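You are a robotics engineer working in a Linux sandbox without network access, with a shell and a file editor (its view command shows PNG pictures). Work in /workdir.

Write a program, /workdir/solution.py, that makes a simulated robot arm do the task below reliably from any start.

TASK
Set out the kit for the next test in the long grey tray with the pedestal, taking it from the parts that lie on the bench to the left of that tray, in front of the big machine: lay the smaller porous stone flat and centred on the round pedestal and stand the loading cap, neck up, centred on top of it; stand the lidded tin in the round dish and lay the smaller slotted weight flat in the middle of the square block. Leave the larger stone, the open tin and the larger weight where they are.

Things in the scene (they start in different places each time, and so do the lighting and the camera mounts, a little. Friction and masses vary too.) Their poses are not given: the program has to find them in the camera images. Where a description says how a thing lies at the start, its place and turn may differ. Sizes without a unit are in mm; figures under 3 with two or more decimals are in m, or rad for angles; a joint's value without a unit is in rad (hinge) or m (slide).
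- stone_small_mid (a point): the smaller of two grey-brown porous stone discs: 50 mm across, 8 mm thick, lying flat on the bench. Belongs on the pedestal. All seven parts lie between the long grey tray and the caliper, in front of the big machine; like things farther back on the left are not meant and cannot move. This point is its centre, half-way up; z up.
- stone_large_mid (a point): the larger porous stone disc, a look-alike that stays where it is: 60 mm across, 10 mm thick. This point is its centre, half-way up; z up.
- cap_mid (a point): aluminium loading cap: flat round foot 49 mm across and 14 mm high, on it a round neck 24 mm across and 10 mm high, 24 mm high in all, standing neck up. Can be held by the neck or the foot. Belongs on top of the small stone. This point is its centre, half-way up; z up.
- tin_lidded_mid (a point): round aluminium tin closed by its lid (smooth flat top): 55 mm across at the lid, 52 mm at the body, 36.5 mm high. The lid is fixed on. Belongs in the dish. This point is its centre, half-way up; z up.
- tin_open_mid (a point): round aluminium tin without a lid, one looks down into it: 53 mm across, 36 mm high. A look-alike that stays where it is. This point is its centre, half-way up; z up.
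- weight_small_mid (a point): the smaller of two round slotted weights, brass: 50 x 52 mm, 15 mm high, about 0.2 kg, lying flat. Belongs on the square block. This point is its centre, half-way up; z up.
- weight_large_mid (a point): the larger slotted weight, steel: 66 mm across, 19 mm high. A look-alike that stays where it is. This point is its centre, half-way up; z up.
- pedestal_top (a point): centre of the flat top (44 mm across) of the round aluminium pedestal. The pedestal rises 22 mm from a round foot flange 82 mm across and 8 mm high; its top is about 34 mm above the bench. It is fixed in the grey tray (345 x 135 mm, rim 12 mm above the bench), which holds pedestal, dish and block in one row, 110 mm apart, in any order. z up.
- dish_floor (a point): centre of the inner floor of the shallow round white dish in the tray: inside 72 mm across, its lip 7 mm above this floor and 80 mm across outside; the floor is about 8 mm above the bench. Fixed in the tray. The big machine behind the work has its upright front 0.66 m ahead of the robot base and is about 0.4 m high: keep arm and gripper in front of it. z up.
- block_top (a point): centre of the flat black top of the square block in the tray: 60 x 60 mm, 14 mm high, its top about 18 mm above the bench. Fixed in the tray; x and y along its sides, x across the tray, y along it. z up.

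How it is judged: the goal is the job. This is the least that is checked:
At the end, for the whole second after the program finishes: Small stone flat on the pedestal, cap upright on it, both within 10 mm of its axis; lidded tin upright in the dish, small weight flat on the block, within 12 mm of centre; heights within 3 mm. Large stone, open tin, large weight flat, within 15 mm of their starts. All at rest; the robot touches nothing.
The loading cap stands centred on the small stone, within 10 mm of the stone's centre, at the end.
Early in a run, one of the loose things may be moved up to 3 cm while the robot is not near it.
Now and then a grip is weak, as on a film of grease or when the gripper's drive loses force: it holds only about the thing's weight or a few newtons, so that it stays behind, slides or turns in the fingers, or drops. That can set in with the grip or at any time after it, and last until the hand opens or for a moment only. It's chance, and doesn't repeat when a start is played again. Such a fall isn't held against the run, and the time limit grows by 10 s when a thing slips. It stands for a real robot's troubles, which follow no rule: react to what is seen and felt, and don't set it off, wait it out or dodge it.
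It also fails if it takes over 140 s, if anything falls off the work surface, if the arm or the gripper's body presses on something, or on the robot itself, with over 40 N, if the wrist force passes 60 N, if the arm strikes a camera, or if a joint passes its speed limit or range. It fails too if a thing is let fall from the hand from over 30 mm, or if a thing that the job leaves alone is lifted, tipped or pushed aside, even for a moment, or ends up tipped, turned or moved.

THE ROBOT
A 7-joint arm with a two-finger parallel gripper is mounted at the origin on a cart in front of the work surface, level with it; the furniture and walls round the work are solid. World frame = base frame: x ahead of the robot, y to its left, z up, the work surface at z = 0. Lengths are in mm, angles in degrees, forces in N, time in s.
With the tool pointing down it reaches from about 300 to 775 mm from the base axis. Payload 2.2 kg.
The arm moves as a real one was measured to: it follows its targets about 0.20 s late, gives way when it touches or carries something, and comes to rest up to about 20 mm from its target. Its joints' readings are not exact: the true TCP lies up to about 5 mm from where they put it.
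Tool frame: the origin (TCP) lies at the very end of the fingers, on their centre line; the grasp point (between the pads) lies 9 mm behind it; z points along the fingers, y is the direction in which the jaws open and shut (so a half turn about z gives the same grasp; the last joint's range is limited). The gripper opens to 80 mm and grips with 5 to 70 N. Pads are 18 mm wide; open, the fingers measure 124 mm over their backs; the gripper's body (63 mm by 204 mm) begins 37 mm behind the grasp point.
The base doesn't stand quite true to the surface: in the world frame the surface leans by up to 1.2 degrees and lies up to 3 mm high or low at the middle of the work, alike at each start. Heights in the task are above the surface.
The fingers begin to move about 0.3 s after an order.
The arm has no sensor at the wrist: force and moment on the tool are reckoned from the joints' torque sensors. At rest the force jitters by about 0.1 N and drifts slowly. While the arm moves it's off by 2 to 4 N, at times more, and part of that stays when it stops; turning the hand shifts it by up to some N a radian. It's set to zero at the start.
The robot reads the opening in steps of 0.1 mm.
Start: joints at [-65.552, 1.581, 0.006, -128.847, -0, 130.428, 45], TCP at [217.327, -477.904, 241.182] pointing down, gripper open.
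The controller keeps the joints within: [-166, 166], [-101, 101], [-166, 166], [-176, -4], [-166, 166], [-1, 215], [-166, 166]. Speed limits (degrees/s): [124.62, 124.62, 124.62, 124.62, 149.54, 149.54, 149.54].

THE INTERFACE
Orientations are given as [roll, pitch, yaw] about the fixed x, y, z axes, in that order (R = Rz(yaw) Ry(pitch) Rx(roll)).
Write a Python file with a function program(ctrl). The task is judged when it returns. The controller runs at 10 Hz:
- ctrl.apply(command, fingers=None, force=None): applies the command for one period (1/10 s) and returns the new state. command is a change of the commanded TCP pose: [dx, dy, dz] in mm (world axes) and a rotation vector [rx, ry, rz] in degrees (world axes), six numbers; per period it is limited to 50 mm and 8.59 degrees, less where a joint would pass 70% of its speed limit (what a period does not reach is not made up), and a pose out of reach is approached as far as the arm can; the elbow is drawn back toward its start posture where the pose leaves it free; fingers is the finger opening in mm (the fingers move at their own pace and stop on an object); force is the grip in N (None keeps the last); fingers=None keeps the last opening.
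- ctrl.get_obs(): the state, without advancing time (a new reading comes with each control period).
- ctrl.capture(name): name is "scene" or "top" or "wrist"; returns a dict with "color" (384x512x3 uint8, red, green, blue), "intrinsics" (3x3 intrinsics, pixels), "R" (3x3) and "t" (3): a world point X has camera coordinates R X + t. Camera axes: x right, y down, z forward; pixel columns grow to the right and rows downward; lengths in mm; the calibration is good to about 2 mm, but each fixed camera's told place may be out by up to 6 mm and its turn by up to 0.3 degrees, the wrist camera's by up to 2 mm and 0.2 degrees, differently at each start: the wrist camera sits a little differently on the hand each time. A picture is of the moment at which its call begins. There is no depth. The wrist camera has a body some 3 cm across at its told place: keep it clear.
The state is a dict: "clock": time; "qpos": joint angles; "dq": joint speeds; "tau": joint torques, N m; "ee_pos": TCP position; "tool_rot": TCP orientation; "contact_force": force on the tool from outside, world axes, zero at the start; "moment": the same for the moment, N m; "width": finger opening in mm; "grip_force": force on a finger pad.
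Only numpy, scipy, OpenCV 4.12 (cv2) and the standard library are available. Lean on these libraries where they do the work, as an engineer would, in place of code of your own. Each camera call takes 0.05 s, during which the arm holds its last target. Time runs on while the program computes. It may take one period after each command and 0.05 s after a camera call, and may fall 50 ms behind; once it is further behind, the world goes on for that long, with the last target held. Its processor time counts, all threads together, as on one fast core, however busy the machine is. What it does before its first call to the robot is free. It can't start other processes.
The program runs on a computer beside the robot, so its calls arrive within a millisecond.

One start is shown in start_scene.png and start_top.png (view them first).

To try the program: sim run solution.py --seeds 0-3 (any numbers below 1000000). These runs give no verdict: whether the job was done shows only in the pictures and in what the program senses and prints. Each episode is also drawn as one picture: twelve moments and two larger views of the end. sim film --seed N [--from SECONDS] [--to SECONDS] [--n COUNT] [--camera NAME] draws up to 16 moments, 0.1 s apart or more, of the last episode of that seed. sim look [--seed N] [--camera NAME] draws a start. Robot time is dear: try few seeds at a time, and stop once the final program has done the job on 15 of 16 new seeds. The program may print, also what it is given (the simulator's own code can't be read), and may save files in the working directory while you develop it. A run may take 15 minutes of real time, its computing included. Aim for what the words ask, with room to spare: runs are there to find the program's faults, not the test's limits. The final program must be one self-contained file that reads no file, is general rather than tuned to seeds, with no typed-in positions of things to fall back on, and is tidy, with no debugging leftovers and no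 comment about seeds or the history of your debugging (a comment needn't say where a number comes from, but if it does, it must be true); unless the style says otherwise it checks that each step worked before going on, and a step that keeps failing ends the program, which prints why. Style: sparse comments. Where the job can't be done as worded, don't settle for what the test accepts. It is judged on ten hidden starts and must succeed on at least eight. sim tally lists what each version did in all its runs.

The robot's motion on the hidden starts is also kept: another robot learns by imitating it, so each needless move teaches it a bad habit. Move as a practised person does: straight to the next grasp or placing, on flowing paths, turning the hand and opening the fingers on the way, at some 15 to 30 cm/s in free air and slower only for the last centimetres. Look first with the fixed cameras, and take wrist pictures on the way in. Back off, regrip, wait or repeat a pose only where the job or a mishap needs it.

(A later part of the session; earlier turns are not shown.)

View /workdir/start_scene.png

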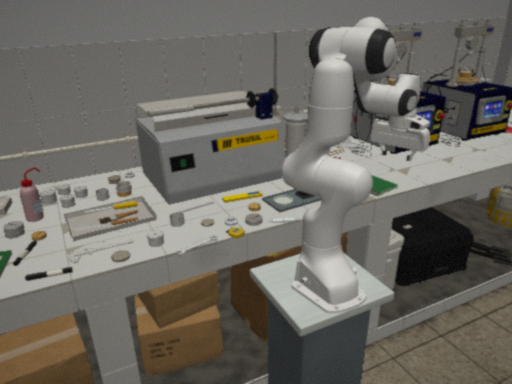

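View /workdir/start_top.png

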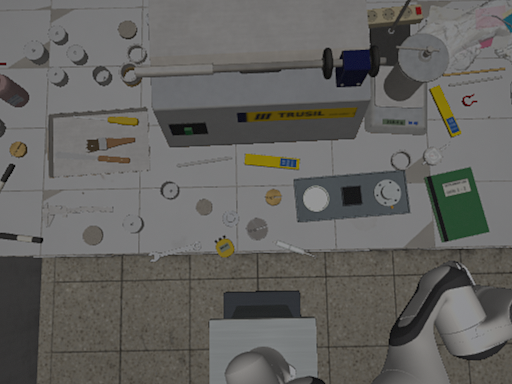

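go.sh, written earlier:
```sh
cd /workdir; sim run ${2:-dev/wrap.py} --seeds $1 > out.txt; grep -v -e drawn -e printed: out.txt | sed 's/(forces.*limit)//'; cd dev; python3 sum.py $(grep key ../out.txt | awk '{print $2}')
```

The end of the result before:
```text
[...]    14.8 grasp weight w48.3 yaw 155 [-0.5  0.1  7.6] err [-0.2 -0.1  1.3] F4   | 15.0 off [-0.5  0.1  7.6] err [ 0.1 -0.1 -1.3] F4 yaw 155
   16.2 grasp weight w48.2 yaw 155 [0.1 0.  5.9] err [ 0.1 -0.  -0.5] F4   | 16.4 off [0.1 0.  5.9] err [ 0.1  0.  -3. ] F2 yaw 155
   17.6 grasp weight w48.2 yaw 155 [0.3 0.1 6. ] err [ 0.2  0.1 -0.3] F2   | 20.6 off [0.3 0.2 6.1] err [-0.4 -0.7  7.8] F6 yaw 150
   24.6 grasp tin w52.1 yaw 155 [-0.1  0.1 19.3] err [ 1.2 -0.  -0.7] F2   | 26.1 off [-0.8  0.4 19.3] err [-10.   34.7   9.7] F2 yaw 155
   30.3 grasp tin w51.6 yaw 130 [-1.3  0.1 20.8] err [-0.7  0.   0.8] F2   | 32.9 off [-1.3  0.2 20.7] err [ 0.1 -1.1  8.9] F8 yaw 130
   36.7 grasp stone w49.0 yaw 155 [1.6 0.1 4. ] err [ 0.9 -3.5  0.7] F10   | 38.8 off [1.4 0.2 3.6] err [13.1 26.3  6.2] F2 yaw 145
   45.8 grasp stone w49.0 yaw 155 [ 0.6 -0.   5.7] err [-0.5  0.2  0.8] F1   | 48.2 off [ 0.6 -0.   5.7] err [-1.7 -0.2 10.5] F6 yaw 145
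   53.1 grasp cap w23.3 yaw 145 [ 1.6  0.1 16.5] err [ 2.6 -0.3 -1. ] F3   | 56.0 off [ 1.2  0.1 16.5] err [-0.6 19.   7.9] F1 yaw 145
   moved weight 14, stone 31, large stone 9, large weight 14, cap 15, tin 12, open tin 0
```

```bash
cd /workdir; cat solution.py | head -480
```

```bash
cd /workdir; sed -n 481,1000p solution.py
```

```bash
cd /workdir; sim tally; ls pics dev data | head -150; cat dev/hook.txt; cat dev/pv.py dev/show.py dev/t8.py dev/go.sh
```

```text
"""Set out the test kit: weight on the block, tin in the dish, stone and cap on the pedestal.

The top camera finds and names everything. The wrist camera refines each place on the way in
and checks each result. Parts are set down by touch. Units: mm, degrees, N, s.
"""
from collections import deque, namedtuple

import cv2
import numpy as np
from scipy import ndimage, optimize
from scipy.spatial.transform import Rotation

cv2.setNumThreads(1)

# A rim shows on its NEAR or FAR side or ALL round. Going outward across it the picture gets
# brighter (sign +1), darker (-1) or either (0). One that is not `sure` can fade into its background.
NEAR, FAR, ALL = 1, -1, 0
Rim = namedtuple("Rim", "radius height side sign sure", defaults=[True])
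# Heights are from the underside of a part or the seating face of a fixture. Warmth is log(red / blue).
Shape = namedtuple("Shape", "radius height rims warmth square", defaults=[None, False])


def top_face(radius, height, pale=False):
    return [Rim(radius, height, NEAR, -1), Rim(radius, height, FAR, 0, not pale)]


SHAPES = {
    "weight": Shape(25, 15, [*top_face(25, 15), Rim(25, 0, NEAR, 0, False)], (0.5, 1.1)),
    "tin": Shape(27.5, 36.5, [*top_face(27.8, 37, True), Rim(26.7, 0, NEAR, 1)], (-0.3, 0.25)),
    "stone": Shape(25, 8, [*top_face(25, 8), Rim(25, 0, NEAR, 1, False)], (0.02, 0.45)),
    "cap": Shape(24.5, 24, [*top_face(24.5, 9, True), Rim(24.5, 0, NEAR, 0, False), Rim(11.7, 22, NEAR, -1)],
                 (-0.3, 0.25)),
    "large weight": Shape(33, 19, [*top_face(33, 19), Rim(33, 0, NEAR, 1)]),
    "open tin": Shape(26.5, 36, [Rim(26.5, 36, FAR, 1), Rim(26, 0, NEAR, 1)]),
    "large stone": Shape(30, 10, [*top_face(30, 10), Rim(30, 0, NEAR, 1)]),
    "block": Shape(38, 0, [Rim(29.4, -1.5, FAR, 1), Rim(29.4, -12, NEAR, 1)], square=True),
    "dish": Shape(40, 7, [Rim(40, 7, ALL, -1)]),
    "pedestal": Shape(22, 0, [Rim(41, -22, ALL, -1), Rim(22, 0, NEAR, -1), Rim(22, -22, NEAR, 1)]),
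}
FIXTURES = ("block", "dish", "pedestal")
SEAT_LEVEL = {"block": 18, "dish": 8, "pedestal": 34, "stone": 42}
TRAY_FLOOR = 4
CRISP = ("weight", "stone", "large weight", "large stone", "dish", "pedestal")  # sharp enough to range by

# A part is gripped where it is `width` across, with the fingertips `grip_height` above its
# underside. The stack comes last, so that nothing is carried over it.
Job = namedtuple("Job", "seat width grip_height tolerance")
JOBS = {
    "weight": Job("block", 50, 3.5, 8),
    "tin": Job("dish", 54, 17, 8),
    "stone": Job("pedestal", 50, 1.5, 6),
    "cap": Job("stone", 24, 14, 6),
}

MACHINE_X = 660
GRIP_FORCE, JAW_PLAY = 22, 22
SPEED, CREEP, ACCEL, TURN_RATE = 290, 25, 600, 75
TRIES, LAST_START = 6, 122
YAWS = np.arange(-180, 271, 5.0)
UP = np.array([0, 0, 1.0])

MAP_CORNER, MAP_SIZE, MAP_STEP = np.array([300.0, -620.0]), (190, 640), 2.0
MAP_XY = np.moveaxis(np.indices(MAP_SIZE), 0, -1) * MAP_STEP + MAP_CORNER


class Failure(Exception):
    pass


def unit(deg):
    a = np.radians(deg)
    return np.stack([np.cos(a), np.sin(a)], -1)


def apart(a, b):
    return np.linalg.norm(a[..., :2] - b[..., :2], axis=-1)


def tilted(tilt):
    return Rotation.from_rotvec([tilt[0], tilt[1], 0])


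def box_distance(local, half_x, half_y):
    dx, dy = np.abs(local[0]) - half_x, np.abs(local[1]) - half_y
    return np.hypot(np.maximum(dx, 0), np.maximum(dy, 0)) + np.minimum(np.maximum(dx, dy), 0)


def turned(offset, deg):
    """x and y of an offset in a frame turned by deg."""
    c, s = np.cos(np.radians(deg)), np.sin(np.radians(deg))
    return c * offset[..., 0] + s * offset[..., 1], c * offset[..., 1] - s * offset[..., 0]


def sample(image, uv, border=cv2.BORDER_REPLICATE):
    return cv2.remap(image, uv.astype(np.float32), None, cv2.INTER_LINEAR, borderMode=border)


# ---------------------------------------------------------------- outlines in pictures

class View:
    """One calibrated picture, with a mask of the pixels that nothing hides."""

    def __init__(self, shot):
        K, R, t = (np.asarray(shot[k], float) for k in ("intrinsics", "R", "t"))
        self.P = K @ np.column_stack([R, t])
        self.eye = -R.T @ t
        self.focal = K[0, 0]
        self.color = shot["color"].astype(np.float32)
        self.clear = np.zeros(self.color.shape[:2], np.float32)
        self.clear[3:-22, 3:-3] = 1

    def project(self, points):
        h = points @ self.P[:, :3].T + self.P[:, 3]
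        return h[..., :2] / np.maximum(h[..., 2:], 1)

    def hide(self, points):
        cv2.fillConvexPoly(self.clear, cv2.convexHull(self.project(points).astype(np.int32)), 0)

    def shows(self, points):
        return sample(self.clear, self.project(points)[None], cv2.BORDER_CONSTANT)[0] > 0.99

    def plan(self, image, corner, size, z, step):
        """The image laid out on the level plane z; rows run along x, columns along y."""
        grid = np.array([[0, step, corner[0]], [step, 0, corner[1]], [0, 0, z], [0, 0, 1]])
        return cv2.warpPerspective(image, self.P @ grid, (int(size[1]), int(size[0])),
                                   flags=cv2.INTER_LINEAR | cv2.WARP_INVERSE_MAP)


def outline(shape, eye, heading=0, count=48):
    """Points, outward normals, signs and sureness of the rims seen from `eye`, all in the shape's frame."""
    count *= 2 if shape.square or len(shape.rims) == 1 else 1
    angles = (np.arange(count) + 0.5) * 360 / count
    normal = spoke = unit(angles + heading)
    if shape.square:
        normal = unit(np.round(angles / 90) * 90 + heading)
        spoke = spoke / (spoke * normal).sum(1, keepdims=True)
    rows = []
    for radius, height, side, sign, sure in shape.rims:
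        points = np.column_stack([radius * spoke, np.full(count, height)])
        sight = eye - points
        facing = (sight[:, :2] * normal).sum(1) / sight[:, 2]
        keep = {NEAR: facing > 0.08, FAR: facing < 0, ALL: np.full(count, True)}[side]
        rows.append(np.column_stack([points, normal, np.tile([0, sign, sure], (count, 1))])[keep])
    rows = np.vstack(rows)
    return rows[:, :3], rows[:, 3:6], rows[:, 6], rows[:, 7] > 0


def hull(shape):
    """Points that enclose a part."""
    ring = unit(np.arange(0, 360, 20))
    return np.vstack([np.c_[(rim.radius + 1.5) * ring, np.full(18, rim.height)] for rim in shape.rims])


def cover(view, shape, at):
    return view.shows(at + outline(shape, view.eye - at, count=16)[0]).mean()


def best_match(view, shape, at, reach, heading=0, step=1.5):
    """Score and place of the best match of the outline with the picture's edges, level with `at`."""
    points, normals, signs, _ = outline(shape, view.eye - at, heading, 32)
    half, pad = int(reach / step), int(np.abs(points[:, :2]).max() / step) + 3
    corner, size = at[:2] - (half + pad) * step, [2 * (half + pad) + 1] * 2
    total = np.zeros([2 * half + 1] * 2, np.float32)
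    for height in np.unique(points[:, 2]):
        level = (corner, size, at[2] + height, step)
        patch = cv2.GaussianBlur(np.log(view.plan(view.color, *level) + 12), (0, 0), 0.8)
        gx, gy = cv2.Sobel(patch, -1, 0, 1, scale=1 / 8), cv2.Sobel(patch, -1, 1, 0, scale=1 / 8)
        channel = (gx * gx + gy * gy).argmax(2)[..., None]
        gx, gy = (np.take_along_axis(g, channel, 2)[..., 0] for g in (gx, gy))
        scale = cv2.erode(view.plan(view.clear, *level), None) / np.sqrt(gx * gx + gy * gy + 0.015 ** 2)
        gx, gy = gx * scale, gy * scale
        for k in np.flatnonzero(points[:, 2] == height):
            i, j = pad + np.round(points[k, :2] / step).astype(int)
            window = np.s_[i:i + len(total), j:j + len(total)]
            nx, ny = normals[k, :2].tolist()
            across, along = nx * gx[window] + ny * gy[window], nx * gy[window] - ny * gx[window]
            total += (float(signs[k]) * across if signs[k] else np.abs(across)) - np.abs(along)
    cell = np.array(np.unravel_index(total.argmax(), total.shape))
    return total.max() / len(points), np.r_[at[:2] + (cell - half) * step, at[2]]


def at_height(view, shape, at, z):
    """Where a thing seen at `at` is if its true height is z."""
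    sight = at + UP * shape.height / 2 - view.eye
    return at + sight * (z - at[2]) / sight[2]


def nearest_edges(view, uv, normals, signs, span):
    """Offset in pixels along each normal to the likeliest edge, and that edge's strength."""
    offsets = np.arange(-span - 2, span + 2.01, 0.25)
    profile = sample(view.color, uv[:, None] + offsets[:, None] * normals[:, None]) + 12
    slope = 4 * ndimage.gaussian_filter1d(profile, 2.5, axis=1, order=1) / profile.max(1, keepdims=True)
    slope = np.where(signs[:, None, None] == 0, np.abs(slope), slope * signs[:, None, None]).max(2)
    best = (slope * np.exp(-0.3 * (offsets / span) ** 2) * (np.abs(offsets) <= span)).argmax(1)
    return offsets[best], slope[np.arange(len(best)), best]


Fit = namedtuple("Fit", "at tilt support cover edges")


def fit_outline(view, shape, at, heading=0, z_doubt=6.0, tilt=None):
    """Fit the outline to sub-pixel edges; the tilt too if one is given. None if it isn't there."""
    def place(p, points):
        return p[:3] + (points if tilt is None else tilted(p[3:]).apply(points))

    def gaps(p):
        return ((view.project(place(p, points)) - edges) * across).sum(1)

    pose = np.array(at, float) if tilt is None else np.r_[at, tilt]
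    for span in (4.5, 2.5, 1.5) if tilt is None else (6, 4.5, 2.5, 1.5):
        eye = view.eye - pose[:3]
        pixel = np.linalg.norm(eye) / view.focal
        rims = outline(shape, eye if tilt is None else tilted(-pose[3:]).apply(eye), heading)
        seen = view.shows(place(pose, rims[0]))
        points, normals, signs, sure = (column[seen] for column in rims)
        if sure.sum() < 12:
            return None
        uv = view.project(place(pose, points))
        across = (view.project(place(pose, points + np.cross(UP, normals))) - uv)[:, ::-1] * [1, -1]
        outward = view.project(place(pose, points + normals)) - uv
        across *= (np.copysign(1, (across * outward).sum(1)) / np.linalg.norm(across, axis=1))[:, None]
        span = max(span / pixel, 2)
        offsets, strength = nearest_edges(view, uv, across, signs, span)
        edges, trust = uv + offsets[:, None] * across, np.clip(strength / 0.12, 0, 1) * np.where(sure, 1, 0.6)
        pose = optimize.least_squares(
            lambda p: np.r_[trust * gaps(p), (p[2] - at[2]) / z_doubt, 2 * p[3:]], pose,
            loss="soft_l1", f_scale=max(0.2 * span, 0.4), x_scale="jac", max_nfev=5).x
        if apart(pose, at) > 20:
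            return None
    if shape.warmth:
        face = place(pose, np.c_[16 * unit(np.arange(0, 360, 15)), np.full(24, 0.8 * shape.height)])
        red, _, blue = np.median(sample(view.color, view.project(face)[None])[0], axis=0) + 1
        if not shape.warmth[0] < np.log(red / blue) < shape.warmth[1]:
            return None
    good = (np.abs(gaps(pose)) < max(1.0, 0.7 / pixel)) & (strength > np.where(signs, 0.06, 0.025))
    if np.linalg.eigvalsh(across[good].T @ across[good])[0] < 3:
        return None
    return Fit(pose[:3], np.zeros(2) if tilt is None else pose[3:], good[sure].mean(), seen.mean(), good[sure].sum())


# ---------------------------------------------------------------- survey from the top camera

def ring_mean(image, inner, outer):
    n = int(outer / MAP_STEP) + 1
    r = np.hypot(*np.mgrid[-n:n + 1, -n:n + 1]) * MAP_STEP
    kernel = ((r >= inner) & (r <= outer)).astype(np.float32)
    return cv2.filter2D(image, -1, kernel / kernel.sum())


def all_round(image, radius, zone):
    """High only where the image is high most of the way round a circle."""
    padded = np.pad(image, 20, mode="edge")
    cells = np.round(radius * unit(np.arange(24) * 15) / MAP_STEP).astype(int) + 20
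    ring = np.array([padded[i:i + MAP_SIZE[0], j:j + MAP_SIZE[1]][zone] for i, j in cells])
    return np.sort(ring.reshape(8, 3, -1).mean(1), axis=0)[:5].mean(0)


def on_map(image, xy):
    cells = (xy - MAP_CORNER) / MAP_STEP
    return ndimage.map_coordinates(image, np.moveaxis(cells, -1, 0), order=1, mode="nearest")


def bench_map(top):
    """The top picture in plan, in colours relative to the bare bench."""
    plan = top.plan(top.color, MAP_CORNER, MAP_SIZE, 12, MAP_STEP)
    terms = np.dstack([MAP_XY[..., 0], np.maximum(MAP_XY[..., 1], -50), np.ones(MAP_SIZE)]).astype(np.float32)
    strip = np.s_[40:160:3, 300::3]
    bare = np.abs(plan[strip] / np.median(plan[strip], axis=(0, 1)) - 1).max(2) < 0.1
    return plan / (terms @ np.linalg.lstsq(terms[strip][bare], plan[strip][bare], rcond=None)[0])


def thin_marks(grey):
    """Thin dark marks, less the straight joints between the bench's tiles."""
    marks = cv2.morphologyEx(grey, cv2.MORPH_BLACKHAT, np.ones((5, 5)))
    joints = [cv2.morphologyEx(cv2.dilate(marks, None), cv2.MORPH_OPEN, np.ones(k)) for k in ((1, 45), (45, 1))]
    return np.maximum(marks - np.maximum(*joints), 0)


def find_seats(plan):
    """Places of the three seats, and the heading of the tray."""
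    grey = plan.mean(2)
    dark = 1 - ring_mean(grey, 0, 26) / (ring_mean(grey, 46, 56) + 0.05)
    bright = ring_mean(grey, 24, 38) - ring_mean(grey, 44, 54)
    dark[(MAP_XY[..., 0] < 400) | (MAP_XY[..., 0] > MACHINE_X - 50) | (MAP_XY[..., 1] > 100)] = 0
    blocks = MAP_XY.reshape(-1, 2)[np.argpartition(dark, -40, axis=None)[-40:]]
    headings = np.arange(-35, 35, 0.5)
    orders = np.array([(1, 2), (-1, 1), (-1, -2)])
    rounds = blocks[:, None, None, None] + 110 * orders[:, :, None] * unit(headings + 90)[:, None, None]
    score = on_map(bright, rounds).sum(-1) + on_map(dark, blocks)[:, None, None]
    b, h, order = np.unravel_index(score.argmax(), score.shape)
    pair = rounds[b, h, order]
    if on_map(bright, pair).min() < 0.08 or dark.max() < 0.3:
        raise Failure("the tray with block, dish and pedestal is not in the top picture")
    roughness = on_map(ring_mean(np.abs(cv2.Laplacian(grey, -1, ksize=3)), 0, 27), pair)
    dish, pedestal = pair[np.argsort(roughness)]
    return {"block": blocks[b], "dish": dish, "pedestal": pedestal}, headings[h]


def find_parts(plan, marks, zone):
    """Places of the seven loose parts within the zone."""
    grey, (red, _, blue) = plan.mean(2), np.moveaxis(plan, -1, 0)
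    places, free = MAP_XY[zone], np.ones(zone.sum(), bool)

    def take(score, least, what):
        best = np.where(free, score, -1).argmax()
        if score[best] < least:
            raise Failure(f"{what} is not in the top picture")
        free[apart(places, places[best]) < 48] = False
        return best

    def disc(image, radius):
        inside = np.minimum(ring_mean(image, 0, radius - 6), ring_mean(image, radius - 6, radius - 1))
        return (inside - ring_mean(image, radius + 2, radius + 6))[zone]

    def radius_at(k):
        radii = np.arange(16, 40, 0.5)
        profile = np.median(on_map(grey, places[k] + radii[:, None, None] * unit(np.arange(0, 360, 10))), axis=1)
        return radii[np.argmax(profile > (profile[0] + profile[-1]) / 2)]

    coloured = (np.abs(red - blue) > 0.25).astype(np.float32)
    brass = coloured * ((red > blue) & (blue > 0.3 * red) & (red > 0.8))
    found = {"weight": take(disc(brass, 25), 0.4, "the brass weight")}

    shade = np.clip((1 - grey) / 0.15, 0, 1) * (1 - coloured)
    discs = np.max([disc(shade, r) for r in (25, 30, 33)], axis=0)
    greys = [take(discs, 0.4, "a stone or the steel weight") for _ in range(3)]
    found.update(zip(("stone", "large stone", "large weight"), sorted(greys, key=radius_at)))

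    # From above, aluminium is as bright as the bench: only rims, neck and lettering show.
    faint = cv2.GaussianBlur(np.clip(marks / 0.08, 0, 1), (0, 0), 0.8)
    middle, inner, outer = (ring_mean(faint, *r)[zone] for r in ((0, 5), (10, 15), (33, 38)))
    tins = np.sqrt(all_round(faint, 26.5, zone) * np.maximum(middle - inner, 0))
    caps = np.sqrt(all_round(faint, 24, zone) * all_round(faint, 11.5, zone)) - 0.3 * middle
    rings = np.maximum(tins, caps) - outer - ring_mean(coloured, 0, 30)[zone]
    bright = [take(rings, 0.1, "a tin or the cap") for _ in range(3)]
    *pair, found["cap"] = sorted(bright, key=lambda k: caps[k] - tins[k])
    wall = ring_mean(np.clip(1 - grey, 0, 0.5), 20, 29)[zone]
    found["tin"], found["open tin"] = sorted(pair, key=lambda k: wall[k])
    return {name: places[k] for name, k in found.items()}


# ---------------------------------------------------------------- what is where

class Thing:
    def __init__(self, name, xy):
        self.name, self.shape = name, SHAPES[name]
        self.level = 0 if name in JOBS else SEAT_LEVEL.get(name, 0)  # above the bench; None if astray
        self.at, self.tilt = np.r_[xy, self.level].astype(float), np.zeros(2)
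        self.variance, self.seen = 100.0, -np.inf
        self.done = False

    @property
    def centre(self):
        return self.at + tilted(self.tilt).apply(UP * self.shape.height / 2)

    @property
    def top(self):
        return self.at[2] + self.shape.height + self.shape.radius * np.linalg.norm(self.tilt)


class Scene:
    def __init__(self, top):
        plan = bench_map(top)
        marks = thin_marks(plan.mean(2))
        seats, self.heading = find_seats(plan)
        self.tray = np.mean(list(seats.values()), axis=0)
        off_tray = self.off_tray(MAP_XY)
        x, y = np.moveaxis(MAP_XY, -1, 0)
        zone = (x > 380) & (x < MACHINE_X - 35) & (y > self.tray[1]) & (y < 590) & (off_tray > 20)
        parts = find_parts(plan, marks, zone)
        self.things = {name: Thing(name, xy) for name, xy in {**seats, **parts}.items()}

        solid = cv2.morphologyEx((np.abs(plan - 1).max(2) > 0.25).astype(np.uint8), cv2.MORPH_OPEN, None) > 0
        shiny = cv2.morphologyEx(np.minimum(plan.mean(2) - 1, cv2.morphologyEx(
            plan.mean(2), cv2.MORPH_TOPHAT, np.ones((11, 11)))), cv2.MORPH_OPEN, np.ones((2, 2))) > 0.03
        clutter = MAP_XY[(solid | shiny | (marks > 0.13)) & (off_tray > 8) & (x > 360) | (np.abs(off_tray) < 1)]
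        clutter = clutter[np.all([apart(clutter, xy) > 44 for xy in parts.values()], axis=0)]
        self.clutter = np.unique(np.round(clutter / 6), axis=0) * 6
        self.soundings, self.plane = {}, np.zeros(3)

    def off_tray(self, xy):
        return box_distance(turned(xy[..., :2] - self.tray, self.heading), 67.5, 172.5)

    def bench(self, xy):
        return self.plane[0] + (xy[..., :2] - (500, 0)) @ self.plane[1:]

    def sound(self, thing, at, distance):
        """Refit the bench's plane with the height of a thing whose level is known."""
        key, weight = (thing.name, thing.level), 200 / distance
        if key in self.soundings and self.soundings[key][0] > weight:
            return
        self.soundings[key] = weight * np.array([1, at[0] - 500, at[1], at[2] - thing.level])
        rows = np.vstack([*self.soundings.values(), np.diag([0.2, 80, 80, 0])])
        self.plane = np.linalg.lstsq(rows[:, :3], rows[:, 3], rcond=None)[0]
        for other in self.things.values():
            if other.level is not None:
                other.at[2] = self.bench(other.at) + other.level

    def obstacles(self, near, reach, without=()):
        """Points on the tops of whatever stands within reach of `near`."""
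        ring = unit(np.arange(0, 360, 15))
        points = [np.c_[self.clutter, self.bench(self.clutter) + 18]]
        for thing in self.things.values():
            if thing.name not in without:
                points.append(np.c_[thing.centre[:2] + thing.shape.radius * ring, np.full(24, thing.top)])
        pedestal = self.things["pedestal"].at
        points.append(pedestal + np.c_[41 * ring, np.full(24, -22)])
        points = np.vstack(points)
        return points[apart(points, near) < reach]

    def taken(self, thing, at):
        """Whether another loose part is known to lie there."""
        return any(other is not thing and other.name not in FIXTURES
                   and apart(other.at, at) < 20 and abs(other.at[2] - at[2]) < other.shape.height - 3
                   for other in self.things.values())

    def track(self, view, thing, tcp, clock):
        """Refine the place of a thing if this wrist picture shows enough of it."""
        shown = cover(view, thing.shape, thing.at)
        if shown < 0.3:
            return
        fixed, astray = thing.name in FIXTURES, thing.level is None
        ranging = shown > 0.85 and (astray or thing.name in CRISP)
        if astray:
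            fit = fit_outline(view, thing.shape, thing.at, 0, 6 if ranging else 0.3, thing.tilt)
        else:
            at = best_match(view, thing.shape, thing.at, 14 if fixed or thing.done else 42, self.heading)[1]
            fit = fit_outline(view, thing.shape, at, self.heading, 6 if ranging else 0.3)
        if not fit or fit.support < 0.72 or fit.cover < 0.3 or not fixed and self.taken(thing, fit.at):
            return
        moved = apart(fit.at, thing.at) > 9
        if moved and fit.cover < 0.6:
            return
        if astray:
            thing.at[2], thing.tilt = (thing.at[2] + fit.at[2]) / 2, fit.tilt
        elif ranging and fit.support > 0.9:
            self.sound(thing, fit.at, np.linalg.norm(view.eye - fit.at))
        at = at_height(view, thing.shape, fit.at, thing.at[2])
        # Errors of the joints and the camera's mount cancel best for things right under the hand.
        variance = (0.5 + 0.015 * np.linalg.norm(fit.at - tcp)) ** 2 / fit.cover
        prior = 1e3 if moved else min(thing.variance + 0.5 * (clock - thing.seen), 1e3)
        gain = prior / (prior + variance)
        correction = gain * (at - thing.at)[:2]
        for name in FIXTURES if fixed else [thing.name]:
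            if name == thing.name or self.things[name].seen < 0:
                self.things[name].at[:2] += correction
        thing.variance, thing.seen = gain * variance, clock

    def floor(self, thing, at):
        """Height above the bench of the highest face under the middle of a part."""
        levels = [SEAT_LEVEL[other.name] if other.name in FIXTURES else other.level + other.shape.height
                  for other in self.things.values()
                  if other is not thing and other.level is not None and apart(other.at, at) < other.shape.radius - 4
                  and not (other.name in JOBS and other.at[2] > at[2] + 4)]
        return max([TRAY_FLOOR if self.off_tray(at) < 0 else 0, *levels])

    def plausible(self, view, thing, fit):
        """Whether a fit is good, rests on something, and is not another part's outline."""
        if not fit or fit.support < 0.72 or fit.cover < 0.5 or fit.edges < 18 or self.taken(thing, fit.at):
            return False
        for other in self.things.values():
            if other is not thing and other.name not in FIXTURES and other.name != JOBS[thing.name].seat:
                sight = fit.at + UP * thing.shape.height - view.eye
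                scale = (other.top - view.eye[2]) / sight[2]
                if (apart(view.eye + scale * sight, other.at) < 8
                        and abs(scale * thing.shape.radius - other.shape.radius) < 1.5):
                    return False
        props = self.obstacles(fit.at, thing.shape.radius + 8, [thing.name])[:, 2]
        floor = self.bench(fit.at) + self.floor(thing, fit.at)
        return floor - 8 < fit.at[2] < props.max(initial=floor + 3) + 6

    def search(self, view, thing, reach):
        """Look round the last known place for a part, which may lie tilted or on top of something."""
        shape = thing.shape
        fit = fit_outline(view, shape, best_match(view, shape, thing.at, 20)[1], 0, 6 if thing.name in CRISP else 2)
        if self.plausible(view, thing, fit) and (fit.support > 0.85 or not reach):
            return fit
        steps = np.arange(-(reach // 70), reach // 70 + 1) * 70
        tiles = [thing.at[:2] + (dx, dy) for dx in steps for dy in steps]
        starts = [np.r_[xy, self.bench(xy) + level] for xy in tiles for level in (2, 20, 38)]
```

```text
        matches = [best_match(view, shape, at, 36, step=2) for at in starts if cover(view, shape, at) > 0.2]
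        matches = sorted((m for m in matches if not self.taken(thing, m[1])), key=lambda m: -m[0])
        fits = [fit_outline(view, shape, at, 0, 10, tilt) for _, at in matches[:10] for tilt in (None, np.zeros(2))]
        return max((f for f in fits if self.plausible(view, thing, f)), default=None,
                   key=lambda f: f.support - 0.08 * f.tilt.any() - 0.0005 * apart(f.at, thing.at))

    def note(self, view, thing, fit, clock):
        """Record where a part was found, and its level if it lies flat."""
        level = self.floor(thing, fit.at)
        z = self.bench(fit.at) + level
        if np.linalg.norm(fit.tilt) < 0.1 and fit.at[2] < z + (4.5 if thing.name in CRISP else 9):
            thing.at, thing.tilt, thing.level = at_height(view, thing.shape, fit.at, z), np.zeros(2), level
        else:
            thing.at, thing.tilt, thing.level = fit.at.copy(), fit.tilt, None
        thing.variance, thing.seen = 0.5, clock

    def seated(self, thing):
        job = JOBS[thing.name]
        seat = self.things[job.seat]
        if job.seat in JOBS and not (seat.done and apart(thing.at, self.things[JOBS[job.seat].seat].at) < 7.5):
            return False
        return thing.level == SEAT_LEVEL[job.seat] and apart(thing.at, seat.at) < job.tolerance


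# ---------------------------------------------------------------- planning

def opening(part):
    return JOBS[part.name].width + JAW_PLAY


def last_joint(xy, yaw):
    return 45 + np.degrees(np.arctan2(xy[..., 1], xy[..., 0])) - yaw


def machine_gap(x, yaw):
    """Room between the machine's front and the wrist camera, gripper body or wrist."""
    c, s = np.cos(np.radians(yaw)), np.abs(np.sin(np.radians(yaw)))
    return MACHINE_X - x - np.maximum(np.maximum(78 * c + 22, 102 * s + 32 * np.abs(c)), 50)


def hand_gap(points, tcp, yaws, jaws):
    """Least room between the points and the fingers or gripper body, for each yaw."""
    points = points[points[:, 2] > tcp[2] - 4]
    local, rise = turned(points - tcp, np.reshape(yaws, (-1, 1))), points[:, 2] - tcp[2]
    fingers = box_distance(local, 10, jaws / 2 + np.minimum(16 + rise / 4, 22))
    return np.where(rise > 40, box_distance(local, 32, 102), fingers).min(1, initial=50)


def yaw_cost(points, tcp, jaws):
    return (np.maximum(16 - hand_gap(points, tcp, YAWS, jaws), 0) ** 2 * 1.5
            + np.maximum(22 - machine_gap(tcp[0], YAWS), 0) ** 2 * 4
            + np.maximum(np.abs(last_joint(tcp, YAWS)) - 140, 0) ** 2 * 10)


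def first_yaw(now, costs, way):
    """First yaw of the sequence of stops with the most room for the least turning.

    A turn that must come is made at once if the way to the first stop is long enough for it.
    """
    total = costs[-1]
    for cost in costs[-2::-1]:
        total = cost + (0.45 * np.abs(YAWS[:, None] - YAWS) + total).min(1)
    return YAWS[(total + (0.4 if way > 200 else 0.7) * np.abs(YAWS - now)).argmin()]


def arch(start, goal, leave_z, enter_z, points, jaws, hang, headroom):
    """Poses (x, y, z, yaw) straight up to leave_z, over all obstacles, and straight down from enter_z."""
    h = (1 - np.cos(np.linspace(0, np.pi, 81))) / 2
    path = start + h[:, None] * (goal - start)
    path[:, 3] = np.interp(h, [0.02, 0.9], [start[3], goal[3]])
    length = apart(start, goal)

    def pinch(bow):
        x = path[:, 0] + bow * np.sin(np.pi * h)
        room = np.minimum(machine_gap(x, path[:, 3]) - 20, np.hypot(x, path[:, 1]) - 390)
        return np.maximum(min(room[0], room[-1], 0) - room, 0).max() + 0.02 * abs(bow)

    path[:, 0] += min(np.arange(-100, 101, 5), key=pinch) * np.sin(np.pi * h)

    local = turned(points - path[:, None, :3], path[:, 3:])
    under = box_distance(local, 10, jaws / 2 + 18) < 12
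    if hang:
        under |= np.hypot(*local) < 45
    need = np.where(under, points[:, 2], -np.inf).max(1, initial=-np.inf) + hang + 14
    corner = max(min(0.5 * length, 110), 1e-3)
    edge = np.minimum(h, 1 - h) * max(length, 2e-3)
    bend = 1 - (1 - np.sqrt(np.minimum(edge / corner, 1))) ** 2
    base = np.where(h < 0.5, leave_z, enter_z)
    cruise = max(enter_z + headroom, (base + (need - base) / np.maximum(bend, 0.5))[edge > 8].max(initial=0))
    if leave_z > cruise:
        ridge = np.interp(h, [0, 1], [leave_z, cruise])
        path[:, 2] = np.where(h < 0.5, ridge, base + (ridge - base) * bend)
    else:
        path[:, 2] = base + (cruise - base) * bend
    return np.vstack([np.linspace(start, path[0], 20), path[1:-1], np.linspace(path[-1], goal, 30)])


def schedule(path, creep_z=None):
    """One pose for each control period along the path, creeping below creep_z at its end."""
    steps = np.diff(path, axis=0)
    turn = np.maximum(np.abs(steps[:, 3]), np.abs(np.diff(last_joint(path, path[:, 3]))) * 0.85)
    s = np.r_[0, np.cumsum(np.maximum(np.linalg.norm(steps[:, :3], axis=1), turn * SPEED / TURN_RATE) + 1e-6)]
    even = np.linspace(0, s[-1], int(s[-1]) + 5)
    path, ds = np.column_stack([np.interp(even, s, column) for column in path.T]), even[1]
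    curvature = np.linalg.norm(ndimage.gaussian_filter1d(np.gradient(path[:, :3], axis=0), 5, 0, order=1), axis=1)
    limit = np.minimum(SPEED ** 2, ACCEL * ds ** 2 / (curvature + 1e-9))
    if creep_z is not None:
        limit = np.minimum(limit, CREEP ** 2 + 500 * np.maximum(s[-1] - even - (creep_z - path[-1, 2]), 0))
    limit[[0, -1]] = 0
    rising, falling = 2 * ACCEL * even, 1.2 * ACCEL * even
    limit = np.minimum.accumulate(limit - rising) + rising
    limit = np.minimum.accumulate((limit + falling)[::-1])[::-1] - falling
    speed = np.sqrt(np.maximum(limit, 1))
    times = np.r_[0, np.cumsum(2 * ds / (speed[1:] + speed[:-1]))]
    ticks = np.arange(0, times[-1] + 0.25, 0.1)
    poses = np.column_stack([np.interp(ticks, times, column) for column in path.T])
    poses = ndimage.gaussian_filter1d(poses, 1.3, axis=0, mode="nearest")
    return np.vstack([poses[:1 + (np.abs(poses - path[-1]).max(1) > 1).sum()], path[-1]])


# ---------------------------------------------------------------- the arm

LINKS = np.array([(0, 333, 0), (0, 0, -90), (0, 316, 90), (82.5, 0, 90), (-82.5, 384, -90), (0, 0, 90), (88, 0, 90)])
JOINT_LAG = np.array([-0.052, 0.034, -0.06, 0.043, 0.016, 0.125, -0.008])  # beyond the arm's common lag
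GAIN_P, GAIN_I, GAIN_D = np.repeat([(0.6, 0.45), (0.33, 0.12), (0.065, 0)], 3, axis=1)


def jacobian(joints, tcp):
    """Change of (x, y, z, yaw, lean about x, lean about y) for a degree of each joint."""
    turns = Rotation.from_euler("XZ", np.c_[LINKS[:, 2], joints], degrees=True).as_matrix()
    frame, origin, axes, levers = np.eye(3), np.zeros(3), [], []
    for (along, up, _), turn in zip(LINKS, turns):
        origin = origin + frame @ (np.array([along, 0, 0]) + up * turn[:, 2])
        frame = frame @ turn
        axes.append(frame[:, 2])
        levers.append(tcp - origin)
    return np.c_[np.radians(np.cross(axes, levers)), np.roll(axes, 1, axis=1)].T


class Arm:
    """Follows targets (x, y, z, yaw) with the tool pointing down.

    The targets drive a model of an ideal, evenly lagging arm. Feedback holds the real one,
    which sticks and sags, to that model.
    """

    def __init__(self, ctrl):
        self.ctrl, self.obs = ctrl, ctrl.get_obs()
        self.model = np.r_[0, 0, 0, self.obs["tool_rot"][2], 0, 0]
        self.read()
        self.command, self.model, self.model_speed = self.pose.copy(), self.pose.copy(), np.zeros(6)
        self.offset = np.zeros(6)
        self.target, self.stride = self.pose[:4].copy(), np.zeros(4)
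        self.history = deque(maxlen=8)

    def read(self):
        self.clock, self.width = self.obs["clock"], self.obs["width"]
        self.frame = Rotation.from_euler("xyz", self.obs["tool_rot"], degrees=True).as_matrix()
        yaw = np.degrees(np.arctan2(self.frame[1, 0], self.frame[0, 0]))
        yaw += 360 * np.round((self.model[3] - yaw) / 360)
        self.pose = np.r_[self.obs["ee_pos"], yaw, np.degrees([self.frame[1, 2], -self.frame[0, 2]])]
        self.tcp = self.pose[:3]

    @staticmethod
    def advance(pose, speed, targets):
        """The model's pose and speed after 0.05 s under each target in turn."""
        for target in targets:
            speed = 0.604 * speed + 1.48 * (np.r_[target, 0, 0] - pose)
            pose = pose + 0.05 * speed
        return pose, speed

    def step(self, target=None, fingers=None):
        """One control period. Without a target the arm holds its command and yields to what it touches."""
        def attitude(pose):
            return tilted(np.radians(pose[4:])) * Rotation.from_euler("z", pose[3], degrees=True)

        old_command, old_target, then = self.command, self.target, self.clock
        if target is not None:
            self.target = np.array(target)
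            J, error = jacobian(self.obs["qpos"], self.tcp), self.model - self.pose
            joint_speeds = np.linalg.pinv(J) @ self.advance(self.model, self.model_speed, [target] * 3)[1]
            self.offset += GAIN_I * error
            wanted = (np.r_[target, 0, 0] + J @ (JOINT_LAG * joint_speeds) + self.offset
                      + GAIN_P * error + GAIN_D * (self.model_speed - J @ self.obs["dq"]))
            limit = np.array([45, 45, 45, 8.4, 2, 2])
            self.command = old_command + np.clip(wanted - old_command, -limit, limit)
        self.stride = self.target - old_target
        spin = (attitude(self.command) * attitude(old_command).inv()).as_rotvec(degrees=True)
        self.obs = self.ctrl.apply(np.r_[(self.command - old_command)[:3], spin], fingers, GRIP_FORCE)
        idle = max(round((self.obs["clock"] - then) / 0.05) - 2, 0)
        self.model, self.model_speed = self.advance(self.model, self.model_speed,
                                                    [old_target] * idle + [self.target] * 2)
        self.read()
        self.history.append((self.tcp[2], self.model[2], self.obs["contact_force"][2], self.offset[2]))

    def touching(self):
        """Whether something under the hand has stopped its descent."""
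        z, expected, force, _ = np.array(self.history).T
        push = force[-1] - np.median(force[:-2])
        stalled = expected[-2] - expected[-1] > 0.7 and z[-2] - z[-1] < 0.3 * (expected[-2] - expected[-1])
        return push > 6 or push > 2 and stalled

    def ease(self, fingers, relief=0.5):
        """Stop pressing after a touch."""
        self.offset[2] = self.history[-3][3] + relief
        self.target[2] = self.model[2] = self.tcp[2]
        self.model_speed[2] = 0
        self.step(self.target, fingers)

    def rest_pose(self):
        return self.target + 2 * self.stride

    def blend(self, poses):
        """Join poses that begin at rest_pose() to the motion now under way."""
        poses = np.vstack([poses, np.repeat(poses[-1:], max(10 - len(poses), 0), axis=0)])
        return poses - 2 * self.stride * (2 / 3) ** np.arange(1, len(poses) + 1)[:, None]


# ---------------------------------------------------------------- the job

class Worker:
    def __init__(self, ctrl):
        self.ctrl = ctrl
        self.scene = Scene(View(ctrl.capture("top")))
        self.things = self.scene.things
        self.arm = Arm(ctrl)
        self.held, self.grasp = None, np.zeros(3)  # the held part, and its origin in the tool frame
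        self.touch_bias = 3.0  # how much higher the bench feels than it looks

    def wrist_view(self):
        arm, view = self.arm, View(self.ctrl.capture("wrist"))
        finger = np.array([(x, arm.width / 2 + y, z) for x in (-12, 12)
                           for y, z in ((-2, 2), (17, 2), (-2, -50), (32, -50))])
        for side in (1, -1):
            view.hide(arm.tcp + (finger * (1, side, 1)) @ arm.frame.T)
        return view

    def look(self, target):
        """Update the held part, the target and the least recently seen things from one wrist picture."""
        arm, view = self.arm, self.wrist_view()
        if self.held:
            at = arm.tcp + arm.frame @ self.grasp
            fit = fit_outline(view, self.held.shape, at, z_doubt=1 if self.held.name in CRISP else 0.02)
            if fit and fit.support > 0.75:
                self.grasp += 0.6 * arm.frame.T @ (fit.at - at)
            view.hide(at + hull(self.held.shape))
        covered = {JOBS[name].seat for name in JOBS if self.things[name].done}
        others = [t for t in self.things.values() if t not in (target, self.held) and t.name not in covered
                  and not t.done and arm.clock - t.seen > 0.8 and cover(view, t.shape, t.at) > 0.7]
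        others.sort(key=lambda t: (max(t.seen, arm.clock - 3), apart(t.at, target.at)))
        for thing in [target] + others[:2 if self.held else 3]:
            self.scene.track(view, thing, arm.tcp, arm.clock)

    def grasp_point(self, part):
        height = JOBS[part.name].grip_height
        rest = (part.shape.height - height) / 2
        return part.at + tilted(part.tilt).apply(UP * (height + rest)) + UP * (self.touch_bias - rest)

    def seat_point(self, part):
        seat = JOBS[part.name].seat
        at = self.things[seat].at
        return np.r_[at[:2], self.scene.bench(at) + SEAT_LEVEL[seat]]

    def pick_cost(self, part, gone=()):
        tcp = self.grasp_point(part)
        stacked = [t.name for t in self.things.values() if apart(t.at, part.at) < 15]
        cost = yaw_cost(self.scene.obstacles(tcp, 130, [*gone, *stacked]), tcp, opening(part))
        return cost + 2e4 * (unit(YAWS) @ part.tilt) ** 2  # a tilted part is taken across its level diameter

    def choose_yaw(self, part):
        costs, gone = [], []
        for name in dict.fromkeys([part.name, *(n for n in JOBS if not self.things[n].done)]):
            thing, job = self.things[name], JOBS[name]
            if thing is not self.held:
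                costs.append(self.pick_cost(thing, gone))
            gone.append(name)
            tcp = self.seat_point(thing) + UP * job.grip_height
            costs.append(yaw_cost(self.scene.obstacles(tcp, 130, [*gone, job.seat]), tcp, opening(thing)))
        way = apart(self.arm.tcp, self.seat_point(part) if self.held else part.at)
        return first_yaw(self.arm.target[3], costs, way)

    def route(self, goal, enter_z, headroom, creep_z=None):
        arm, start = self.arm, self.arm.rest_pose()
        if self.held:
            without, hang, leave_z = [self.held.name], max(self.grasp[2], 1), start[2] + 10
        else:
            tops = [t.top + 6 for t in self.things.values() if apart(t.at, start) < 45]
            without, hang, leave_z = [], 0, max([start[2], *tops])
        points = self.scene.obstacles((start + goal) / 2, apart(start, goal) / 2 + 90, without)
        path = arch(start, goal, leave_z, enter_z, points, arm.width, hang, headroom)
        return arm.blend(schedule(path, creep_z))

    def travel(self, poses, aim, target, gate_z, gate, fingers=None):
        """Follow poses, steering their end onto aim() as wrist pictures of the target come in.

        On the way down the hand lingers at gate_z until gate() holds. Returns "arrived", "touched",
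        "weak" (the grip gave way before lift-off), "dropped", "unseen" (the part to pick never
        showed) or, if aim() gives None, "replan".
        """
        arm, planned, start = self.arm, aim(), self.arm.tcp
        shift, smooth = np.zeros(3), np.zeros(3)
        summit = poses[:, 2].argmax()
        k, tick, patience = 0, 0, 12
        while k < len(poses):
            descending = k > summit and apart(poses[k], poses[-1]) < 5
            in_sight = apart(arm.tcp, target.at) < 260 or self.scene.off_tray(arm.tcp) < 120 and arm.clock < 3
            if tick % 3 == 1 and patience and in_sight:
                self.look(target)
            goal = aim()
            if goal is None:
                return "replan"
            if k >= summit or apart(poses[k], poses[0]) > 30:
                smooth += 0.7 * (goal - planned - smooth)
                shift += 0.7 * (smooth - shift)
            if patience and descending and poses[k, 2] + shift[2] < gate_z:
                patience = 0 if gate() and apart(goal - planned, shift) < 3 else patience - 1
                if patience:
                    k -= 1
                elif not self.held and not gate():
                    return "unseen"
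            arm.step(poses[k] + np.r_[shift, 0], fingers if k > 6 else None)
            k, tick = k + 1, tick + 1
            if self.held:
                grip, shortfall = arm.obs["grip_force"], JOBS[self.held.name].width - arm.width
                if shortfall > 8 and grip < 0.5:
                    return "dropped"
                if grip < 0.7 * GRIP_FORCE and k <= summit and np.linalg.norm(arm.tcp - start) < 3:
                    return "weak"
                self.held.at = arm.tcp + arm.frame @ self.grasp
            if descending and len(arm.history) > 4 and arm.touching():
                return "touched"
        return "arrived"

    def move(self, *stops):
        arm = self.arm
        for pose in arm.blend(schedule(np.vstack([arm.rest_pose(), *stops]))):
            arm.step(pose)

    def work_fingers(self, order, finished, steer=False):
        """Order the fingers to a width and wait until finished(width, previous width)."""
        arm = self.arm
        for _ in range(16):
            before = arm.width
            arm.step(arm.target if steer else None, order)
            if finished(arm.width, before):
                return

    def approach(self, part, by_touch):
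        arm, yaw, point = self.arm, self.choose_yaw(part), self.grasp_point(part)
        column = np.flatnonzero(YAWS == yaw)[0]
        accepted, began, checked = self.pick_cost(part)[column], arm.clock, arm.clock

        def aim():
            nonlocal checked
            if part.seen > checked and arm.tcp[2] > part.top + 20:
                checked = part.seen
                costs = self.pick_cost(part)
                if costs[column] > max(accepted, costs.min()) + 200:
                    return None
            return self.grasp_point(part)

        poses = self.route(np.r_[point - UP * 12 * by_touch, yaw], part.top + 12, 80 - part.shape.height,
                           point[2] + 4 if by_touch else None)
        return self.travel(poses, aim, part, part.top + 18, lambda: part.seen > max(began, arm.clock - 2.5),
                           opening(part))

    def pick(self, part):
        """Grasp the part. Returns None, or what went wrong."""
        arm, job, outcome = self.arm, JOBS[part.name], "replan"
        by_touch = part.name == "stone" and part.level in (0, TRAY_FLOOR)  # too thin to take by sight alone
        point = self.grasp_point(part)
        if apart(arm.tcp, point) < 6 and abs(arm.tcp[2] - point[2]) < 4 and arm.width > job.width + 3:
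            arm.step(np.r_[point[:2], arm.target[2:]])
            outcome = "arrived"
        while outcome == "replan":
            outcome = self.approach(part, by_touch)
        if outcome == "unseen":
            return "it was not where expected"
        if outcome == "touched":
            height = arm.tcp[2] - self.grasp_point(part)[2] + job.grip_height
            if height > part.shape.height + (-1 if by_touch else -2.5):
                arm.ease(None)
                return "the fingers landed on something"
            arm.ease(0, relief=2.5)
            if part.level == 0 and job.grip_height < 10:
                self.touch_bias += np.clip(0.7 * height, -1.5, 0.7)
        else:
            for _ in range(8):
                if abs((arm.tcp - self.grasp_point(part)) @ arm.frame[:, 0]) < 2.5:
                    break
                arm.step(arm.target)
        self.work_fingers(0, lambda width, before: width < opening(part) - 5 and before - width < 1.5,
                          steer=outcome == "arrived")
        if abs(arm.width - job.width) > 5:
            closed_to = arm.width
            self.work_fingers(opening(part), lambda width, _: width > opening(part) - 3)
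            return f"the fingers closed to {closed_to:.0f} mm"
        self.held, self.grasp = part, arm.frame.T @ (part.at - arm.tcp) * (1, 0, 1)
        self.look(self.things[job.seat])

    def place(self, part):
        """Carry the part to its seat and let go. Returns None, or what went wrong."""
        arm, job, yaw = self.arm, JOBS[part.name], self.choose_yaw(part)
        frame = Rotation.from_euler("xz", [180, yaw], degrees=True)

        def aim():
            return self.seat_point(part) - frame.apply(self.grasp)

        point, picked_at = aim(), arm.target
        poses = self.route(np.r_[point - UP * 12, yaw], point[2] + 20, 22, point[2] + 6)
        outcome = self.travel(poses, aim, self.things[job.seat], point[2] + 3, lambda: apart(arm.tcp, aim()) < 3.5)
        self.held, part.level = None, None
        if outcome == "dropped":
            part.at[2] = self.scene.bench(part.at)
            arm.step(arm.target + 0.7 * arm.stride, opening(part))
            return "it slipped from the fingers"
        if outcome == "weak":
            arm.step(picked_at, opening(part))
        elif outcome == "touched":
            arm.ease(opening(part))
        self.work_fingers(opening(part), lambda width, _: width > job.width + 4, steer=outcome == "weak")
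        return "the grip gave way" if outcome == "weak" else None

    def find(self, part):
        """Look for the part from here, then from ever higher above it, and judge whether it is seated."""
        arm, scene = self.arm, self.scene
        for height, back, reach in ((0, 0, 0), (120, 0, 150), (150, 70, 220), (240, 0, 290)):
            if height:
                start = arm.rest_pose()
                goal = np.r_[part.at[:2] - back * unit(start[3]), height, start[3]]
                goal[0] -= max(25 - machine_gap(goal[0], goal[3]), 0)
                self.move(np.r_[start[:2], max(start[2], 80), start[3]], goal)
            elif np.any(arm.stride):
                continue
            view = self.wrist_view()
            fit = scene.search(view, part, reach)
            if fit:
                scene.note(view, part, fit, arm.clock)
                view.hide(part.at + hull(part.shape))
                if JOBS[part.name].seat in FIXTURES:
                    scene.track(view, self.things[JOBS[part.name].seat], arm.tcp, arm.clock)
                part.done = scene.seated(part)
                return
        raise Failure(f"the {part.name} is nowhere in sight, or no longer lies the right way up")

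    def run(self):
        parts = [self.things[name] for name in JOBS]
        tries = dict.fromkeys(JOBS, 0)
        while part := next((p for p in parts if not p.done), None):
            tries[part.name] += 1
            if tries[part.name] > TRIES:
                raise Failure(f"the {part.name} is not in place after {TRIES} tries")
            if self.arm.clock > LAST_START:
                raise Failure(f"no time is left for the {part.name}")
            trouble = self.pick(part) or self.place(part)
            let_go_at = part.at.copy()
            self.find(part)
            state = "in place" if part.done else trouble or "it does not sit right"
            print(f"{self.arm.clock:.1f} s, {part.name}: {state}, "
                  f"{apart(part.at, self.seat_point(part)):.1f} mm from the centre of its seat")
            if trouble or not part.done:
                for other in parts:
                    near = min(apart(other.at, part.at), apart(other.at, let_go_at)) < 75
                    if other.done and near and apart(other.at, part.at) > 15:
                        self.find(other)

    def withdraw(self):
        start = self.arm.rest_pose()
        if start[2] < 100:
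            self.move(np.r_[start[:2], 120, start[3]])


def program(ctrl):
    worker = None
    try:
        worker = Worker(ctrl)
        worker.run()
        print("The kit is set out.")
    except Failure as why:
        print(f"Stopped: {why}.")
    if worker:
        worker.withdraw()
```

```text
version 1, dev/p0.py: 8 runs, on seeds 0-7; peak wrist force 0 N, highest fall 0 mm, largest shift of a thing to be left alone 0 mm
version 2, dev/p0.py: 32 runs, on seeds 0-31; peak wrist force 0 N, highest fall 0 mm, largest shift of a thing to be left alone 0 mm
version 3, dev/p1.py: 1 runs, on seeds 0; peak wrist force 12 N, highest fall 0 mm, largest shift of a thing to be left alone 0 mm
version 4, dev/wrap.py: 12 runs, on seeds 0-8; peak wrist force 20 N, highest fall 0 mm, largest shift of a thing to be left alone 0 mm
version 5, dev/drop.py: 3 runs, on seeds 9-11; peak wrist force 11 N, highest fall 48 mm, largest shift of a thing to be left alone 0 mm
The program as it stands hasn't run.
data:
P.npy
p1.pkl
r_487104.pkl
r_494459.pkl
r_504397.pkl
s0_471089.pkl
s0_473593.pkl
s0_474704.pkl
s0_477436.pkl
s0_478584.pkl
s0_478938.pkl
s0_479920.pkl
s0_481198.pkl
s0_482487.pkl
s0_484049.pkl
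s0_484285.pkl
s0_484830.pkl
s0_487104.pkl
s0_488077.pkl
s0_489234.pkl
s0_489265.pkl
s0_491241.pkl
s0_491290.pkl
s0_492549.pkl
s0_492608.pkl
s0_493000.pkl
s0_494352.pkl
s0_494459.pkl
s0_496939.pkl
s0_497455.pkl
s0_504320.pkl
s0_504397.pkl
s0_504418.pkl
s0_506457.pkl
s0_508472.pkl
s0_508827.pkl
s0_515991.pkl

dev:
common.py
drop.py
ed.py
fin.py
fitarm.py
go.sh
hook.txt
ident.py
ident2.py
ident3.py
ident4.py
p0.py
p1.py
plot.py
pv.py
show.py
sum.py
t1.py
t2.py
t3.py
t4.py
t5.py
t6.py
t7.py
t8.py
t9.py
tune.py
tune2.py
tune3.py
v0.py
v1.py
v2.py
vis.py
wrap.py

pics:
a.png
b.png
c.png
film_25_0.png
film_42_0.png
film_45_1.png
film_45_2.png
film_45_3.png
film_49_4.png
film_49_5.png
film_49_6.png
film_49_7.png
film_53_4.png
film_53_5.png
film_53_6.png
film_53_8.png
film_56_10.png
film_56_11.png
film_56_9.png
look_1.png
o0.png
o1.png
part_0_0.png
def HOOK(p,NS):
    ap=p.apply;st=dict(done=set(),phase=0,at={})
    def apply(cmd,fingers=None,force=None):
        w=p.w
        if st['phase']==0 and w.held and w.held.name not in st['done']:
            n=w.held.name
            if n not in st['at']:
                r=np.random.default_rng(int(abs(p.pics[0]['t'][1])*1000)+len(st['at']));d=NS['apart'](w.arm.tcp,w.seat_point(w.held))
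                st['at'][n]=r.uniform(70,max(d-40,80)) if r.random()<.5 else r.uniform(60,260)
            if NS['apart'](w.arm.tcp,w.seat_point(w.held))<st['at'][n] and w.arm.tcp[2]>35:
                st['done'].add(n);st['phase']=1;fingers=w.arm.width+6
        elif st['phase']:
            st['phase']+=1
            if st['phase']==3:fingers=0;st['phase']=0
        return ap(cmd,fingers,force)
    p.apply=apply
import sys;sys.path.insert(0,'/workdir')
from common import *
import solution as S
def tile(log,p,scale=1.25):
    v=S.View(p);im=cv2.resize(cv2.convertScaleAbs(p['color'][...,::-1],alpha=1.5),None,fx=scale,fy=scale,interpolation=cv2.INTER_CUBIC)
    for n,a,f in p['fits']:
        if not f or f[2]<.3: continue
        R=S.tilted(f[1]);pts=f[0]+R.apply(S.outline(S.SHAPES[n],R.inv().apply(v.eye-f[0]),HD)[0])
        for u in v.project(pts):cv2.circle(im,tuple(np.round(((u+.5)*scale-.5)*4).astype(int)),4,(0,0,255) if f[2]>.75 else (255,0,255),-1,cv2.LINE_AA,2)
    return cv2.putText(im,'%.2f'%log[p['k']]['clock'],(5,20),0,.6,(0,255,255),2)
ims=[]
for arg in sys.argv[1:]:
    key,ts=arg.split(':')
    log,pics=pickle.load(open('/workdir/data/r_%s.pkl'%key,'rb'));HD=S.Scene(S.View(pics[0])).heading
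    W=[p for p in pics if p['name']=='wrist']
    for t in map(float,ts.split(',')): ims.append(tile(log,min(W,key=lambda p:abs(log[p['k']]['clock']-t))))
ims+=[ims[0]*0]*(-len(ims)%3)
cv2.imwrite('../pics/a.png',np.vstack([np.hstack(ims[i:i+3]) for i in range(0,len(ims),3)]))
import sys;sys.path.insert(0,'/workdir')
from common import *
np.set_printoptions(precision=1,suppress=True,linewidth=220)
log,pics=pickle.load(open('/workdir/data/r_%s.pkl'%sys.argv[1],'rb'))
t0,t1=map(float,sys.argv[2:4]);P={}
for p in pics:P.setdefault(p['k'],[]).append(p)
for k,o in enumerate(log):
    if t0<=o['clock']<=t1:
        print('%.2f'%o['clock'],o['ee_pos'],'tg',o['target'],'off',o['offset'][:3],'F%.1f w%.1f g%.0f'%(o['contact_force'][2],o['width'],o['grip_force']),o['f'],'%.0fms'%(o['cpu']*1e3))
        for p in P.get(k,[]):
            print('       PIC',' | '.join('%s %s'%(n,f and '%s s%.2f c%.2f'%(f[0],f[2],f[3])) for n,a,f in p['fits']))
import sys;sys.path.insert(0,'/workdir')
from common import *
from solution import *
import glob,time
from multiprocessing import Pool
def mkview(p,o):
    v=View(p);fr=Rotation.from_euler('xyz',o['tool_rot'],degrees=True).as_matrix()
    fi=np.array([(x,o['width']/2+y,z) for x in (-12,12) for y,z in ((-2,2),(17,2),(-2,-50),(32,-50))])
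    for s in (1,-1):v.hide(o['ee_pos']+(fi*(1,s,1))@fr.T)
    return v
def one(f):
    log,pics=pickle.load(open(f,'rb'));sc=Scene(View(pics[0]));out=[];sup={};st=np.zeros(5,int);r=np.random.default_rng(0)
    for i,p in enumerate(pics[1:-2]):
        o=log[p['k']]
        if o['held'] or o['clock']>28.5 or np.abs(o['plane']).sum()==0:continue
        v=mkview(p,o);sc.plane=o['plane']
        nxt=log[min(p['k']+8,len(log)-1)];ref=o if nxt['held'] else nxt
        for n,t in sc.things.items():
            t.at=ref['things'][n].copy();h=t.at[2]-sc.bench(t.at);t.level=min((0,8,18,34,42),key=lambda l:abs(l-h))
        for n in JOBS:
            t=sc.things[n];c=cover(v,t.shape,t.at)
            if c>.9:
                ft=fit_outline(v,t.shape,best_match(v,t.shape,t.at,42)[1],0,6 if n in CRISP else .3);sup.setdefault(n,[]).append(ft.support if ft else 0)
            if o['ee_pos'][2]>85 and i%2==0:
                true=t.at.copy();lv=t.level;t.at=np.r_[o['ee_pos'][:2],0];t.level=None
                ft=sc.search(v,t,150);t.at=true;t.level=lv
                if ft and apart(ft.at,true)>15:st[0]+=1;out.append('  FALSE %s t=%.2f %s sup %.2f true %s c%.1f'%(n,o['clock'],ft.at.round(),ft.support,true.round(),c))
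                elif ft:
                    st[1]+=1
                    sc.note(v,t,ft,0);l2=t.level;t.at=true;t.level=lv;t.tilt=np.zeros(2)
                    if l2!=lv:st[4]+=1;out.append('  level %s t=%.2f dz %.1f tilt %.2f c%.1f'%(n,o['clock'],ft.at[2]-true[2],np.linalg.norm(ft.tilt),c))
                elif c>.9 and apart(true,o['ee_pos'])<170:st[2]+=1;out.append('  missed %s t=%.2f %s'%(n,o['clock'],(v.eye-true).round()))
                else:st[3]+=1
    return '\n'.join([f[-10:-4]+' %s '%st+' '.join('%s %.2f/%.2f'%(n,np.median(s),np.percentile(s,20)) for n,s in sup.items())]+out)
if __name__=='__main__':
  with Pool(4) as p:print('\n'.join(p.map(one,sorted(glob.glob('../data/r_*')))))
cd /workdir; sim run ${2:-dev/wrap.py} --seeds $1 > out.txt; grep -v -e drawn -e printed: out.txt | sed 's/(forces.*limit)//'; cd dev; python3 sum.py $(grep key ../out.txt | awk '{print $2}')
```

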